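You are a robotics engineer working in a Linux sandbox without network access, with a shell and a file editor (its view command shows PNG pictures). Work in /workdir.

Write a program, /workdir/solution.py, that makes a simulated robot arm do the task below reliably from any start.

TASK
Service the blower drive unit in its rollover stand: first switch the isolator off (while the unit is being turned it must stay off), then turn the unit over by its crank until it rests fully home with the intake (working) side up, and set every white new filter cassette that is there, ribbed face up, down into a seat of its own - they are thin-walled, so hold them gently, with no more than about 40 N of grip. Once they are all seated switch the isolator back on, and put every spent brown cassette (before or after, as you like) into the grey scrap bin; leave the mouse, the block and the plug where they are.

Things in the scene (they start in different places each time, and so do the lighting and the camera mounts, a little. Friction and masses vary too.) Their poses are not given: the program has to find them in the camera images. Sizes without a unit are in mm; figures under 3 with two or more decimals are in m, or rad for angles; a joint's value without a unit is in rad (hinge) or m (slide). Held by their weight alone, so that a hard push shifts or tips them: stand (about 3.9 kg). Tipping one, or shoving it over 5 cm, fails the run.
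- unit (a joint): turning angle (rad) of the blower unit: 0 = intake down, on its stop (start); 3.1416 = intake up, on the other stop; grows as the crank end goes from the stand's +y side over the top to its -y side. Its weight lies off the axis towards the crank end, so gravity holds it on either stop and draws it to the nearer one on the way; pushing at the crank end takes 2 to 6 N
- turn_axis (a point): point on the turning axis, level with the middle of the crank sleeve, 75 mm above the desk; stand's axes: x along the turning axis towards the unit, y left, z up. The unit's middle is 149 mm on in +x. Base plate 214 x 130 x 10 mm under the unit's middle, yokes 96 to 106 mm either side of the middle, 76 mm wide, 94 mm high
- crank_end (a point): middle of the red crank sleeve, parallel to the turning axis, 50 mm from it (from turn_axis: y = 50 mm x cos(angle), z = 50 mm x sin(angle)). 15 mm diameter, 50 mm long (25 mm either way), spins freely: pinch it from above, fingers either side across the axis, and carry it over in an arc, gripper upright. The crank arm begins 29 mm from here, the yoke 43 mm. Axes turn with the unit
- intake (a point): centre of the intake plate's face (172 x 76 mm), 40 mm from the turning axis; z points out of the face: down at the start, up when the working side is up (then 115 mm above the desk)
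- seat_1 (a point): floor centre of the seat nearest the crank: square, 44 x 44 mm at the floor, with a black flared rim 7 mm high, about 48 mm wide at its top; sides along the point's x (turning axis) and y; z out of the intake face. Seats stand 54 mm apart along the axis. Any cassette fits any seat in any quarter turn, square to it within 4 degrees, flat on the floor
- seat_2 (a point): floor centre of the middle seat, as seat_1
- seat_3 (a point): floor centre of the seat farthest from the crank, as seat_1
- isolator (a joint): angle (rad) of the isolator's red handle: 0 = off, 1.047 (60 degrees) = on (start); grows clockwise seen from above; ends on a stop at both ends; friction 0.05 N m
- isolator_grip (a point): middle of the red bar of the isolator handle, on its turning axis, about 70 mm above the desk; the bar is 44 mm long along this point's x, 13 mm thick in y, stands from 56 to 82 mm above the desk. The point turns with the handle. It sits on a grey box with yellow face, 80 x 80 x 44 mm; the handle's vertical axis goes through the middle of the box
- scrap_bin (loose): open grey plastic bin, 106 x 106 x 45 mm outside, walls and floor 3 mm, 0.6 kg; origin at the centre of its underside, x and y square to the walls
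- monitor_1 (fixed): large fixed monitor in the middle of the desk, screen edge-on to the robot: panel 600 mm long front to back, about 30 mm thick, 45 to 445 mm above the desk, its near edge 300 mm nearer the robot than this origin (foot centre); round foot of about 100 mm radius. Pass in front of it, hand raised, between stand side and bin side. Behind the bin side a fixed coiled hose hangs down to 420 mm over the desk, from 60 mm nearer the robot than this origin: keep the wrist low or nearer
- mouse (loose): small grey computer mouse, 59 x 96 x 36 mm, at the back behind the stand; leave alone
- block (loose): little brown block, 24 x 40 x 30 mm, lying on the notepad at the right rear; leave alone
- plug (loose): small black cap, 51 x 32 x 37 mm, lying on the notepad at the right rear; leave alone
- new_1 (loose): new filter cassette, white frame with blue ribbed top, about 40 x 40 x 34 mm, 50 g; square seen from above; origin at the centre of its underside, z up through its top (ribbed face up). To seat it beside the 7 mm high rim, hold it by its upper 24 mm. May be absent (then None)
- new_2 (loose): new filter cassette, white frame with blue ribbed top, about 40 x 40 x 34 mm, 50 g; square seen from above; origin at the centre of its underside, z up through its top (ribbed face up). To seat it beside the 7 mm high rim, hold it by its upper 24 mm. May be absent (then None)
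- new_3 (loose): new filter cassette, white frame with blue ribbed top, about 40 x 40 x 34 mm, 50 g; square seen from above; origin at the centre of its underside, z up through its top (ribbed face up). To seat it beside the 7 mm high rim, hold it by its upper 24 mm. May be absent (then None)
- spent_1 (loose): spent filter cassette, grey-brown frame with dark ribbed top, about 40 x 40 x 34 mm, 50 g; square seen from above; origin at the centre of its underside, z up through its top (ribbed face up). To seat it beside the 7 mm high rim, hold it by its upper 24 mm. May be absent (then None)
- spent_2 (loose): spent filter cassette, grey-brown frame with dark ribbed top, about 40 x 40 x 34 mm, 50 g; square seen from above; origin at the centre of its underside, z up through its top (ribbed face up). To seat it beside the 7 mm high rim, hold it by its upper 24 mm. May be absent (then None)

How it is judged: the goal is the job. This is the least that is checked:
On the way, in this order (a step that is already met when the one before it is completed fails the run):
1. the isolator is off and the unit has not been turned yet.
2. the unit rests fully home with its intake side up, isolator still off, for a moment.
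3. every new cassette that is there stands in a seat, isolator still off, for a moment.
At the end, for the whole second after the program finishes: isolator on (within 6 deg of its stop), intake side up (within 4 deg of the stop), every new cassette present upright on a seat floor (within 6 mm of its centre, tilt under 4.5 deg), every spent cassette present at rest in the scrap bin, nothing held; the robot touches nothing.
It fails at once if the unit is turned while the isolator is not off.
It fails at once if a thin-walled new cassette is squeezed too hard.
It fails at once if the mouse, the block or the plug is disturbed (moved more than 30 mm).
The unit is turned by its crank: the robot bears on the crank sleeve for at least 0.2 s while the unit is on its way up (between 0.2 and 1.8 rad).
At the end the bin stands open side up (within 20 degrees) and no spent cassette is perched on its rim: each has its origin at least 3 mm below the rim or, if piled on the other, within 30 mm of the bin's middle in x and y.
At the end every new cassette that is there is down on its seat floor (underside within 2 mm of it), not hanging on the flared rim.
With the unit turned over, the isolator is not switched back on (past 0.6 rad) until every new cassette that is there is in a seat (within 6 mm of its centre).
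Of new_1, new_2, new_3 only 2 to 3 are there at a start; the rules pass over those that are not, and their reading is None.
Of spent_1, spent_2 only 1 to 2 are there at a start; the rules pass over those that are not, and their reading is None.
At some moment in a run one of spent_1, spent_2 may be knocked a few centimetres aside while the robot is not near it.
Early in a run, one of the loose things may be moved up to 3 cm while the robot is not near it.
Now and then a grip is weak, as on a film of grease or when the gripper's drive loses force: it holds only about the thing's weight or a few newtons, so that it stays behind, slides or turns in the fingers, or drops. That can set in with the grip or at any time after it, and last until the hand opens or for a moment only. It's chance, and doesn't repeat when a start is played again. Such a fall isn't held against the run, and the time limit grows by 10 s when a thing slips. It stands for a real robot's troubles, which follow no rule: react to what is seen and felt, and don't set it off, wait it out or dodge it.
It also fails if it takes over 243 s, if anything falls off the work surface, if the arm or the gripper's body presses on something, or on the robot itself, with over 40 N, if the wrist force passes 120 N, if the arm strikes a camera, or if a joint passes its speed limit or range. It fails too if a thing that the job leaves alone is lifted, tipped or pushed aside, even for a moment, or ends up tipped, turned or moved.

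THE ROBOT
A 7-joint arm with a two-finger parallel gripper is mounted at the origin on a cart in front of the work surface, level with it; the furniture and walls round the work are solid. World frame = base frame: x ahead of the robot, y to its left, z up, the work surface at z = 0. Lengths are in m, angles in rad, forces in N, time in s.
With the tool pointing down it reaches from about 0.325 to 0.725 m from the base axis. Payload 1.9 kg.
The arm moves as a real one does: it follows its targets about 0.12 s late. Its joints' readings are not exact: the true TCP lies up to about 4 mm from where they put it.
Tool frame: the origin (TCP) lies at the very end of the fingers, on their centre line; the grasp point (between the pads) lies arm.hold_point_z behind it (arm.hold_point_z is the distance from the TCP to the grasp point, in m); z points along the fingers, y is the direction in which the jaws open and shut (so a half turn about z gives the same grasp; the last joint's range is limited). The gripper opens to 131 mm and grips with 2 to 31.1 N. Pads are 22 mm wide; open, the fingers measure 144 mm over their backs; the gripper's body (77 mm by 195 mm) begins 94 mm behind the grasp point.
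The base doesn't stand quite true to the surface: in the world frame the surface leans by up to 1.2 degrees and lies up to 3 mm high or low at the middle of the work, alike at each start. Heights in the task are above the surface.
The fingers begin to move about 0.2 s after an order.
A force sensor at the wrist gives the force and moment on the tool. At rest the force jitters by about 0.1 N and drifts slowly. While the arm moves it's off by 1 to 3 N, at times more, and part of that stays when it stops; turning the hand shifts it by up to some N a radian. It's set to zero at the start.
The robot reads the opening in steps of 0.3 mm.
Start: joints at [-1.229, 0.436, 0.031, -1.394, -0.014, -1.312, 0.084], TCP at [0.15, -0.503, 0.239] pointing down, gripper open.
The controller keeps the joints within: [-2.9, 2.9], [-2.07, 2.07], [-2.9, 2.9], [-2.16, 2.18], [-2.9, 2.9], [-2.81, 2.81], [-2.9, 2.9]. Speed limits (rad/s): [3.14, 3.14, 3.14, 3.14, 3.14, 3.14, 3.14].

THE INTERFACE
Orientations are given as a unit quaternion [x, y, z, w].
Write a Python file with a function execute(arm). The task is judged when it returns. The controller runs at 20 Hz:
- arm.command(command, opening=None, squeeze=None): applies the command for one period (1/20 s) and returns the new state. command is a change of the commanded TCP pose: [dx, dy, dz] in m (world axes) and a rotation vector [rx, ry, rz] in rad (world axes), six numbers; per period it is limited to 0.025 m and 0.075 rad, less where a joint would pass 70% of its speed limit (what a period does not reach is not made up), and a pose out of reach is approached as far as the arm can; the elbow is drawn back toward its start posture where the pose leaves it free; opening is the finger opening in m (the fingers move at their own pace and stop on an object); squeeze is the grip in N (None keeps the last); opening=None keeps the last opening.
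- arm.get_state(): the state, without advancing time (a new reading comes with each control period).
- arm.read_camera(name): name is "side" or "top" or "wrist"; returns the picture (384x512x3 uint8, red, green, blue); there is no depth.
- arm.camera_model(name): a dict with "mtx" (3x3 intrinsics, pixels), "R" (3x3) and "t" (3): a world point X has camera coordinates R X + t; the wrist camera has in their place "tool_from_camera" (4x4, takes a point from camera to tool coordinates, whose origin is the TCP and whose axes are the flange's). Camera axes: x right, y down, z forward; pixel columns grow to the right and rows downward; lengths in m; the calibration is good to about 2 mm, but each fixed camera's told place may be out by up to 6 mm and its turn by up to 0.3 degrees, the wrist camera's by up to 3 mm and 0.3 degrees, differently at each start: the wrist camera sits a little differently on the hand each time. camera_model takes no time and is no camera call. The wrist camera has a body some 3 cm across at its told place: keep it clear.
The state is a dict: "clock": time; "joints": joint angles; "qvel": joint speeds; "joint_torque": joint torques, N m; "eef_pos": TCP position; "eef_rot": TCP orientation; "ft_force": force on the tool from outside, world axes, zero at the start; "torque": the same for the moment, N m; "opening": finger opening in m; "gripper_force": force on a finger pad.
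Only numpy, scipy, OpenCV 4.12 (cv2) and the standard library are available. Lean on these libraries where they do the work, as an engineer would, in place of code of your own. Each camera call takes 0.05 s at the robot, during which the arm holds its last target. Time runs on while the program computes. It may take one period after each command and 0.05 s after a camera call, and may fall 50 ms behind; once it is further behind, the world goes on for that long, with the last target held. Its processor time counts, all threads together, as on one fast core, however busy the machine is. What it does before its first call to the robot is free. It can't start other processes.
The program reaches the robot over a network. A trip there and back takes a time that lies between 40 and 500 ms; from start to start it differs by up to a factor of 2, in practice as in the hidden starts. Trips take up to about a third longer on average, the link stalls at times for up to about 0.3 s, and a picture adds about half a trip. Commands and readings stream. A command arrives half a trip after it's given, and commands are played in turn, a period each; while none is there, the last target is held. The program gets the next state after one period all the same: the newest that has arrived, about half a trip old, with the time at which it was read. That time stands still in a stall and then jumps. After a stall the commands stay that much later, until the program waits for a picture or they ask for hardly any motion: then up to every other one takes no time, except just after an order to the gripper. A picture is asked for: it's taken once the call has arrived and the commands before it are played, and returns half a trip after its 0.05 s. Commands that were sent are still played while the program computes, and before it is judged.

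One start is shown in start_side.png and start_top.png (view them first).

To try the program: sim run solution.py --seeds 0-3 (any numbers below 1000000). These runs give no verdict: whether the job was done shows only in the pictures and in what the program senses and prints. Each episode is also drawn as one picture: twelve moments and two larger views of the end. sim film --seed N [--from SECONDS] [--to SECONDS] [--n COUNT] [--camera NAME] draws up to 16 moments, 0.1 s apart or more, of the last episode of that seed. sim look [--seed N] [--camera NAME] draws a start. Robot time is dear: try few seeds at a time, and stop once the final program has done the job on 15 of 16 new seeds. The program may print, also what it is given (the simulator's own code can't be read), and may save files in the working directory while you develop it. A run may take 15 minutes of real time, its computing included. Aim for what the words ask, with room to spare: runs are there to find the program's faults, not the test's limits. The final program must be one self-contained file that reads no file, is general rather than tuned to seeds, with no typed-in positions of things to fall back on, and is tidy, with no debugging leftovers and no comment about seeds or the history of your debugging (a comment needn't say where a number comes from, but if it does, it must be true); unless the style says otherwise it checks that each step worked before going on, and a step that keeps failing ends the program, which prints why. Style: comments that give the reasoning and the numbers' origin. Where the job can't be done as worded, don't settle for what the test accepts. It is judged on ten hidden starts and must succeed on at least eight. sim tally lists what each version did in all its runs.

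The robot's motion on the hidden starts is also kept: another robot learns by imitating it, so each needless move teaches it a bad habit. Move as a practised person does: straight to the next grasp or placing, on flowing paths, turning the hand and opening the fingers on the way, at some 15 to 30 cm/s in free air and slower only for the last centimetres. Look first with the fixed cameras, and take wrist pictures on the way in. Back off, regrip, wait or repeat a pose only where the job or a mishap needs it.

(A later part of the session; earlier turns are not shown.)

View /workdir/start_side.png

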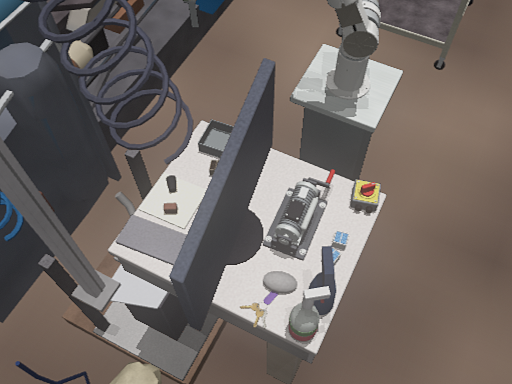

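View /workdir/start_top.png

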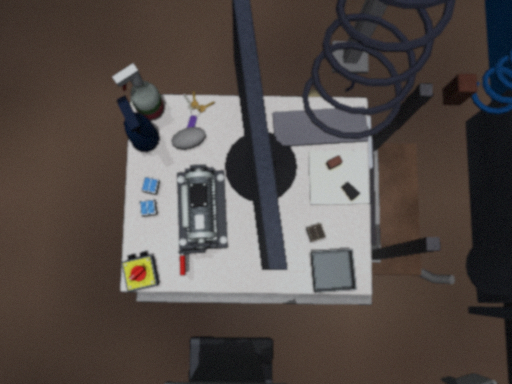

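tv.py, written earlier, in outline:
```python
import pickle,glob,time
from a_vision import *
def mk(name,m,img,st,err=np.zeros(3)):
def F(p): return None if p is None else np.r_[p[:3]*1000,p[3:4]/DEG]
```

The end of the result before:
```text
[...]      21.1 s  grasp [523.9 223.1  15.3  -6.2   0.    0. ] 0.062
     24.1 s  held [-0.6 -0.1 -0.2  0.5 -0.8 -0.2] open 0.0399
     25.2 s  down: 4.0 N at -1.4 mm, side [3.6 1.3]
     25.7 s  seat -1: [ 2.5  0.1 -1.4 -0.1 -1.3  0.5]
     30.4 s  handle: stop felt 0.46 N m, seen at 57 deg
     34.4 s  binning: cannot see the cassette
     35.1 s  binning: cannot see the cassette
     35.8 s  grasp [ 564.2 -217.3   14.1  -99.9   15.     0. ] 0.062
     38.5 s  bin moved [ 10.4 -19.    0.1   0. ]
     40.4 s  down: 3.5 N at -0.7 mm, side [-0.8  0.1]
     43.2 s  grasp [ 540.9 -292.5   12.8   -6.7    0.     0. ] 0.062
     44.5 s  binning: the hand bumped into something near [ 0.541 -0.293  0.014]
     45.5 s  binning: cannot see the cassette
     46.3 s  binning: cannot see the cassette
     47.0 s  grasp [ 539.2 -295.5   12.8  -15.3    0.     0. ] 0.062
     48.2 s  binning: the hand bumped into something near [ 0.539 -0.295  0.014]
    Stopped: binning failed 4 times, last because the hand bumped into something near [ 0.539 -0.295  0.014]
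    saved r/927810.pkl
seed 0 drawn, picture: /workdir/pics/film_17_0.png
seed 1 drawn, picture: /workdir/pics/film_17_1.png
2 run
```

```bash
cd /workdir; cat > rp.py <<'E'
from tv import *
import sys
def load(f):
    log,pics=pickle.load(open(f,'rb')); st=pics[0][3]
    err=wrist_mount_error(mk(*pics[0]),st['eef_pos'],Rotation.from_quat(st['eef_rot']).as_matrix(),st['opening'])
    return log,pics,[mk(*p,err) for p in pics]
def sheet(ims,n=4,f='m.png'):
    while len(ims)%n: ims.append(ims[0]*0)
    cv2.imwrite(f,np.vstack([np.hstack(ims[i:i+n]) for i in range(0,len(ims),n)]))
if __name__=='__main__':
    log,pics,V=load(sys.argv[1]); a=float(sys.argv[2]) if len(sys.argv)>2 else 0; b=float(sys.argv[3]) if len(sys.argv)>3 else 999
    ims=[]
    for p in pics:
        if a<=p[3]['clock']<=b:
            im=p[2][...,::-1].copy(); cv2.putText(im,'%.1f'%p[3]['clock'],(0,20),0,.7,(0,255,0),2); ims.append(im)
    sheet(ims)
E
cat > t5.py <<'E'
from rp import *
ims=[]
for f in sys.argv[1:]:
    log,pics,V=load(f); mo=find_monitor(V[1])
    for p,v in zip(pics,V):
        if p[0]=='wrist' and p[3]['eef_pos'][1]<-.15 and p[3]['clock']>5:
            im=cv2.resize(p[2][60:320,126:386,::-1],None,fx=2,fy=2,interpolation=0); k=dict(s=2,off=(126,60))
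            sp,_=find_dark_things(v,mo)
            for q in sp: draw(im,v,q,corners(.04,.04),(0,0,255),**k); draw(im,v,fit_spent(v,q),corners(.04,.04),**k)
            r,g,b=cv2.split(v.balanced); sc=np.minimum(r-b,2.2*(g-b))
            ims.append(im); ims.append(cv2.cvtColor(cv2.resize(np.clip(sc[60:320,126:386]*1000+80,0,255).astype(np.uint8),None,fx=2,fy=2),8))
sheet(ims[:16])
E
python3 t5.py r/954314.pkl r/927810.pkl
```

View /workdir/m.png

View /workdir/pics/film_17_1.png

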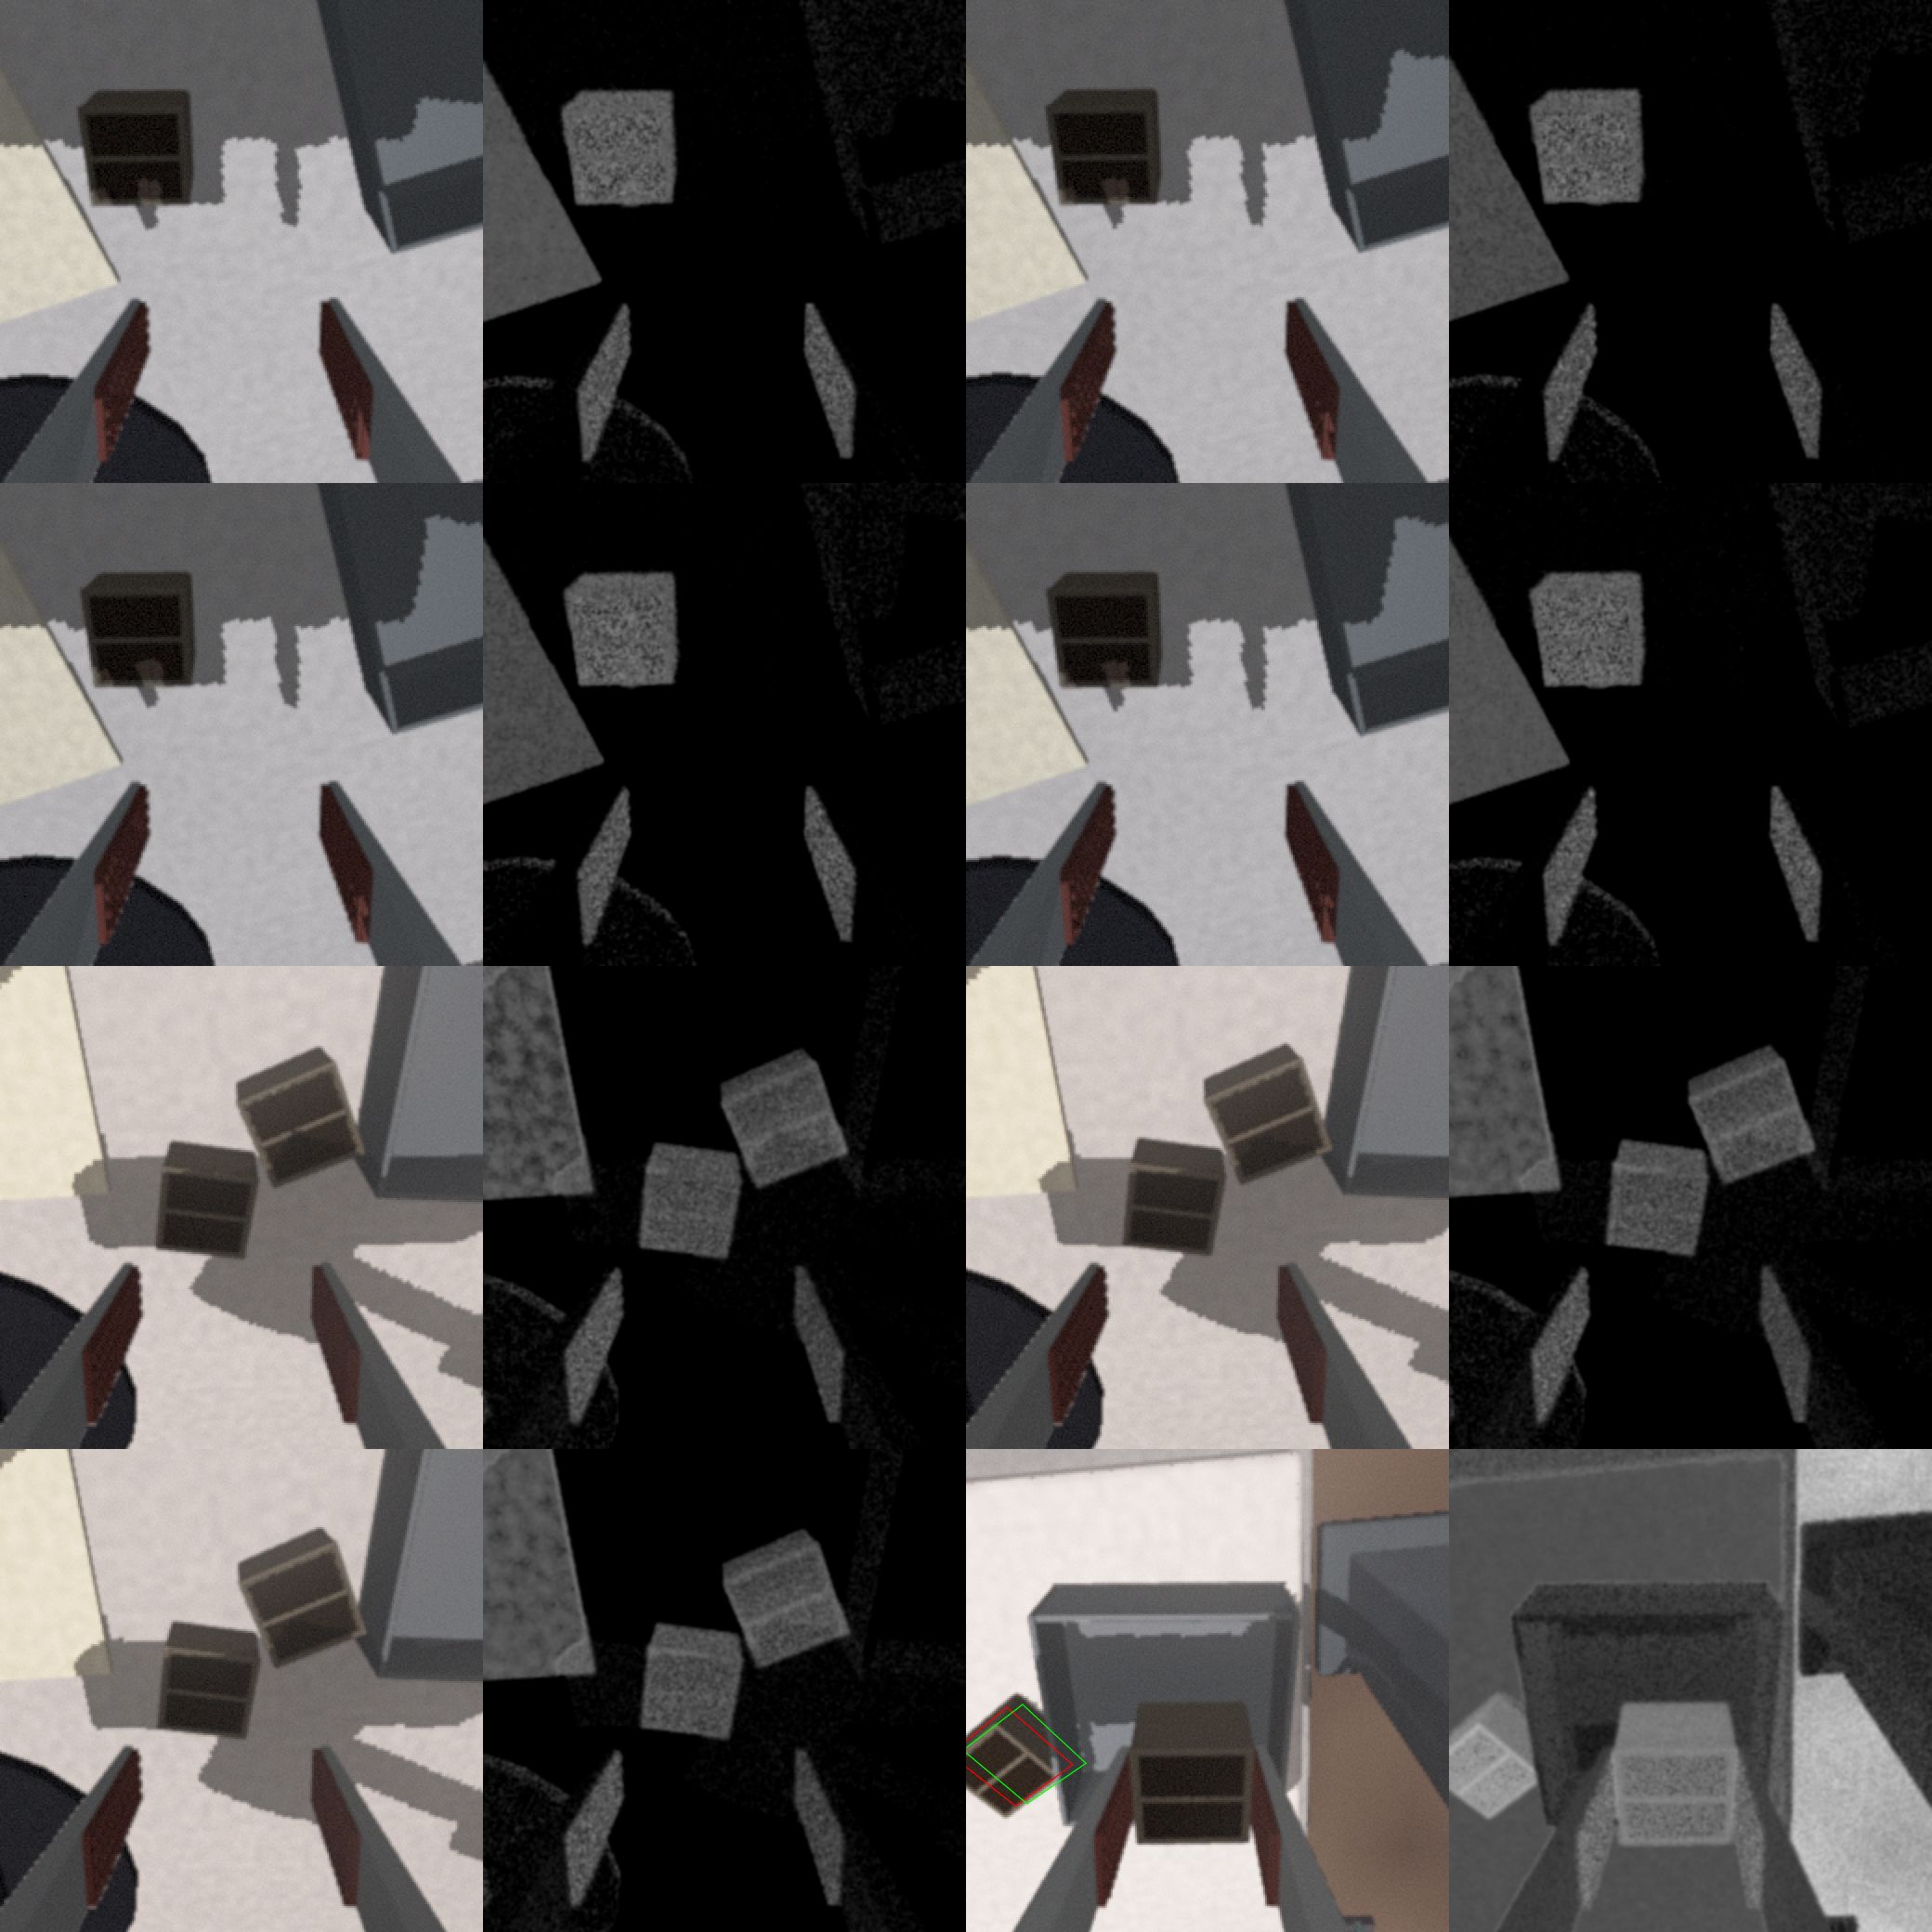

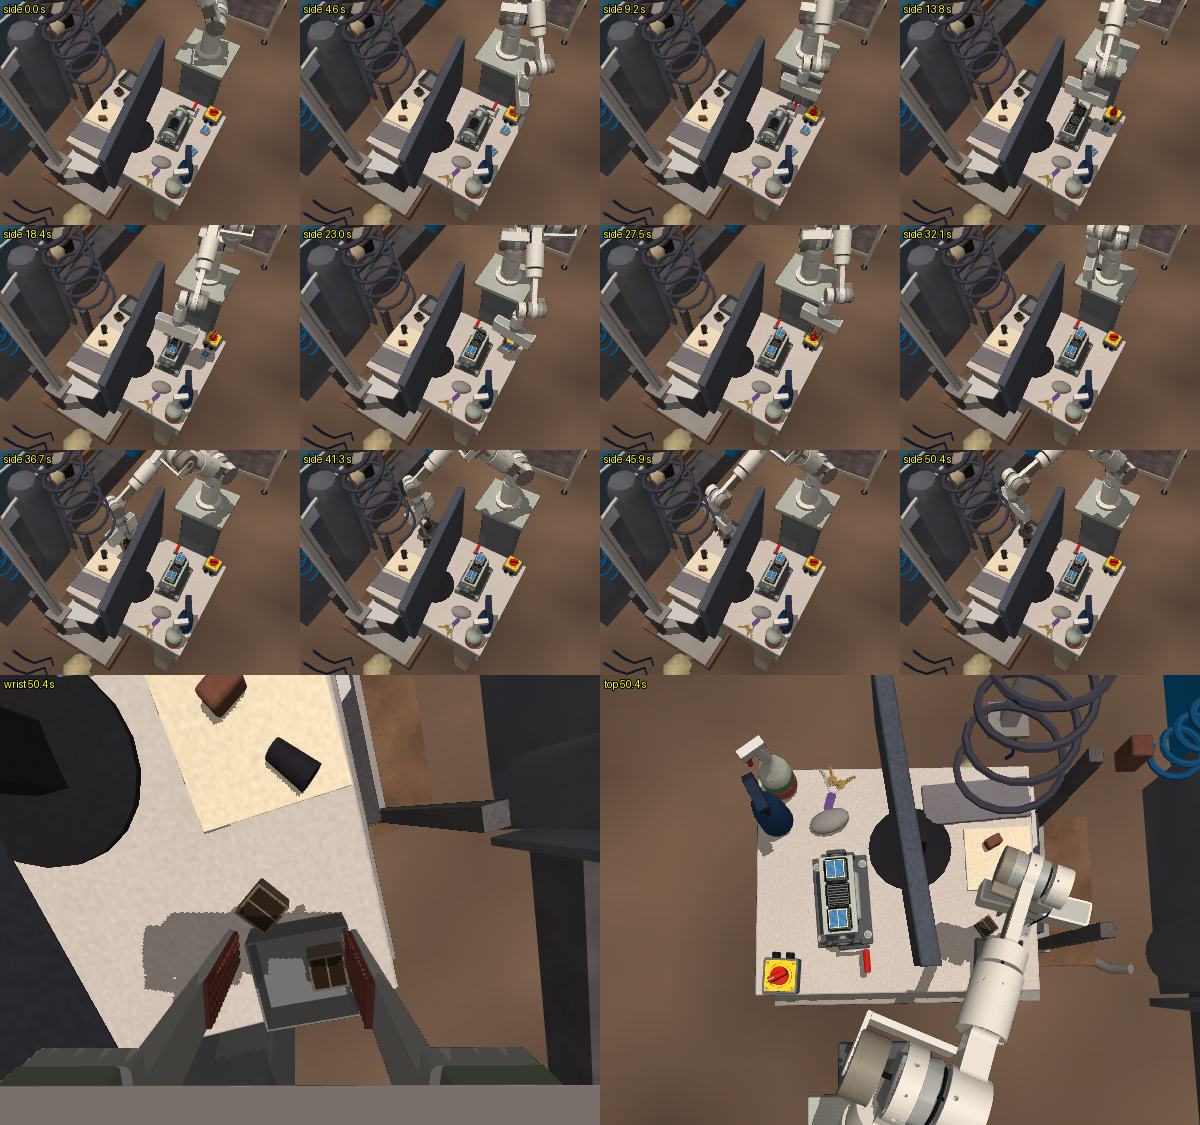

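```bash
cd /workdir; cat > t6.py <<'E'
from rp import *
ims=[]
def zoom(p,v,c,w=130,s=5):
    u=(v.project(c[:3])-w/2).astype(int); u=np.clip(u,0,[512-w,384-w])
    return cv2.resize((255*(p[2][u[1]:u[1]+w,u[0]:u[0]+w,::-1]/255)**.7).astype(np.uint8),None,fx=s,fy=s,interpolation=0),dict(s=s,off=u)
for f in sys.argv[1:]:
    log,pics,V=load(f)
    sl=find_sleeve(V[4]); g=raised(shifted(sl,.149,-.05),.115); I=find_intake(V[5],g); print(F(sl),F(g),F(I))
    for n in (1,-1):
        im,k=zoom(pics[5],V[5],shifted(I,n*.054)); draw(im,V[5],I,corners(.108+.0514,.0514,(.007,)),**k); draw(im,V[5],shifted(I,n*.054),corners(.044,.044),(0,0,255),**k); ims.append(im)
    top=raised(shifted(I,.054),.149)
    im,k=zoom(pics[8],V[8],top); draw(im,V[8],I,corners(.108+.0514,.0514,(.007,)),**k);draw(im,V[8],top,corners(.04,.04,(0,-.034)),(0,0,255),**k); ims.append(im)
    for i in (7,8):
        h=pose_of(pics[i][3]['eef_pos'],Rotation.from_quat(pics[i][3]['eef_rot']).as_matrix()*[1,-1,-1]); e=h+[0,0,.018,0,0,0]; e[4:]=0
        print(F(h),F(fit_ribs(V[i],e,(.004,.004,0,.05,0,0),(7,4,2))),F(fit_ribs(V[i],e,(.004,.004,.01,.05,0,0),(7,4,2))),F(top))
sheet(ims,3)
E
python3 t6.py r/954314.pkl r/927810.pkl
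```

View /workdir/m.png

```text
[436.6 122.3  71.9   2.9] [587.9  79.9 114.8   2.9] [586.2  79.5 114.8   2.2]
[641.6  82.6 153.    2.2] [639.5  82.4 171.    2.1] [638.7  82.4 168.2   2.3] [640.2  81.5 149.9   2.2]
[643.2  81.6 128.7   2.2] [641.4  81.4 146.7   2.4] [641.6  81.4 147.3   2.4] [640.2  81.5 149.9   2.2]
[441.8 119.   72.    3.9] [593.8  79.1 114.9   3.9] [591.6  79.5 114.9   3.5]
[647.   83.6 154.4   3.5] [646.   83.5 172.4   3.6] [645.3  83.5 170.3   3.8] [645.5  82.7 150.1   3.5]
[643.7  82.1 126.2   3.5] [647.5  82.2 144.2   3.6] [648.2  82.4 147.9   3.5] [645.5  82.7 150.1   3.5]
```

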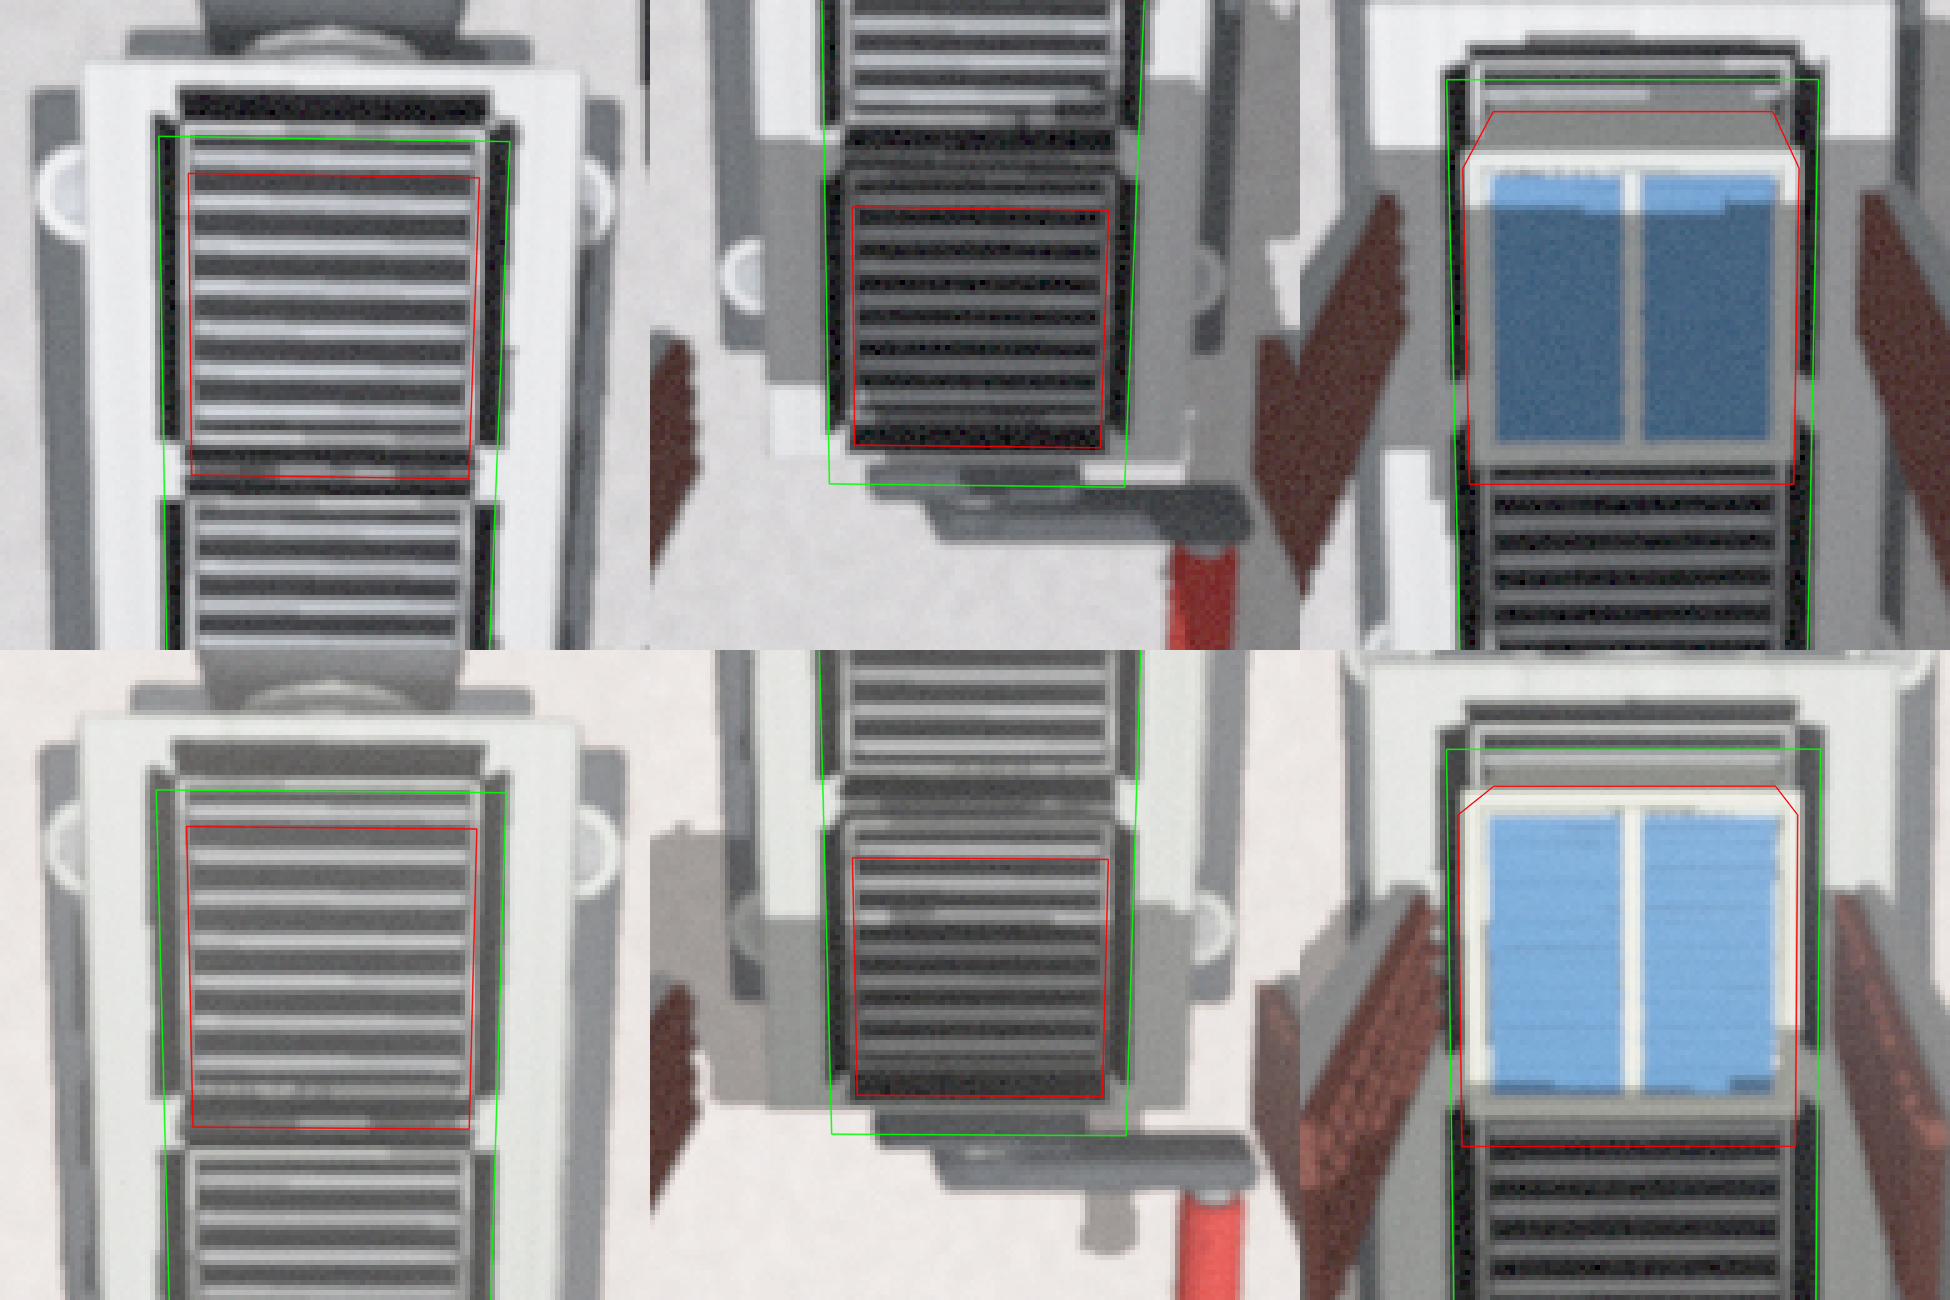

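```bash
cd /workdir; cat > t7.py <<'E'
from rp import *
def ortho(v,c,h,hx=.13,hy=.08,s=0.0004):
    a,b=np.meshgrid(np.arange(hx,-hx,-s),np.arange(hy,-hy,-s),indexing='ij'); x,y=c[0]+a,c[1]+b
    uv=v.project(np.dstack([x,y,desk_z((x,y))+h])).astype(np.float32)
    im=(255*(cv2.remap(v.rgb[...,::-1],uv,None,1)/255)**.7).astype(np.uint8)
    im[::25,::2]=(0,255,0); im[::2,::25]=(0,255,0); return im
log,pics,V=load('r/954314.pkl')
sheet([ortho(V[i],(.51,.1),.012,.08,.08,.0004) for i in (2,3,4,5,10,11,13,14)]+[ortho(V[i],(.47,.08),.075,.08,.08,.0004) for i in (2,4,5,13)],4)
for c,k,s in log:
    if 9.5<s['clock']<13 and round(s['clock']*20)%3==0: print(s['eef_pos']*1000,s['ft_force'])
E
python3 t7.py
```

View /workdir/m.png

```text
[436.7 122.8  59. ] [-1.  -0.6 -0.3]
[436.5 122.7  58.1] [-0.7 -0.6  0.3]
[436.7 122.8  56.8] [-1.4 -0.7  0. ]
[436.1 122.5  56.3] [-1.6 -0.7  0. ]
[436.1 122.5  56.2] [-1.2 -0.4  0.2]
[436.1 122.5  56.2] [-1.6 -0.6  0.6]
[436.1 122.5  56.6] [ 0.4 -0.7 -6.3]
[435.9 120.8  68.6] [ 0.9 -1.  -7.3]
[435.9 113.2  84.7] [ 0.2 -1.9 -7.8]
[436.3 101.2  96.8] [-3.2 -0.6 -7.8]
[436.9  85.9 103.3] [-1.6  0.1 -9.7]
[438.6  68.4 105.8] [-3.9  1.9 -3.5]
[441.   50.2 104.7] [-7.1  3.1  9.6]
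[443.   32.5  96.9] [-4.9 -3.7  8.6]
[444.5  19.8  81. ] [-2.6 -5.   3.1]
[444.4  17.3  67.4] [-1.1 -5.4  2.9]
[443.5  19.2  58.4] [-0.2 -4.6 -0.4]
[443.2  20.   56.8] [ 1.  -4.5 -0.4]
[441.7  23.9  55.9] [-1.1 -0.4 -0.2]
[441.5  22.6  55.9] [-1.2 -0.4 -0.2]
[439.8  21.5  59.3] [-2.3 -0.1 -0.1]
[440.4  21.2  81.1] [-1.6  0.3 -0.7]
[443.1  22.2 118.4] [-2.5 -1.8  1.4]
[461.2  32.3 147.4] [-2.8 -1.4  0. ]
```

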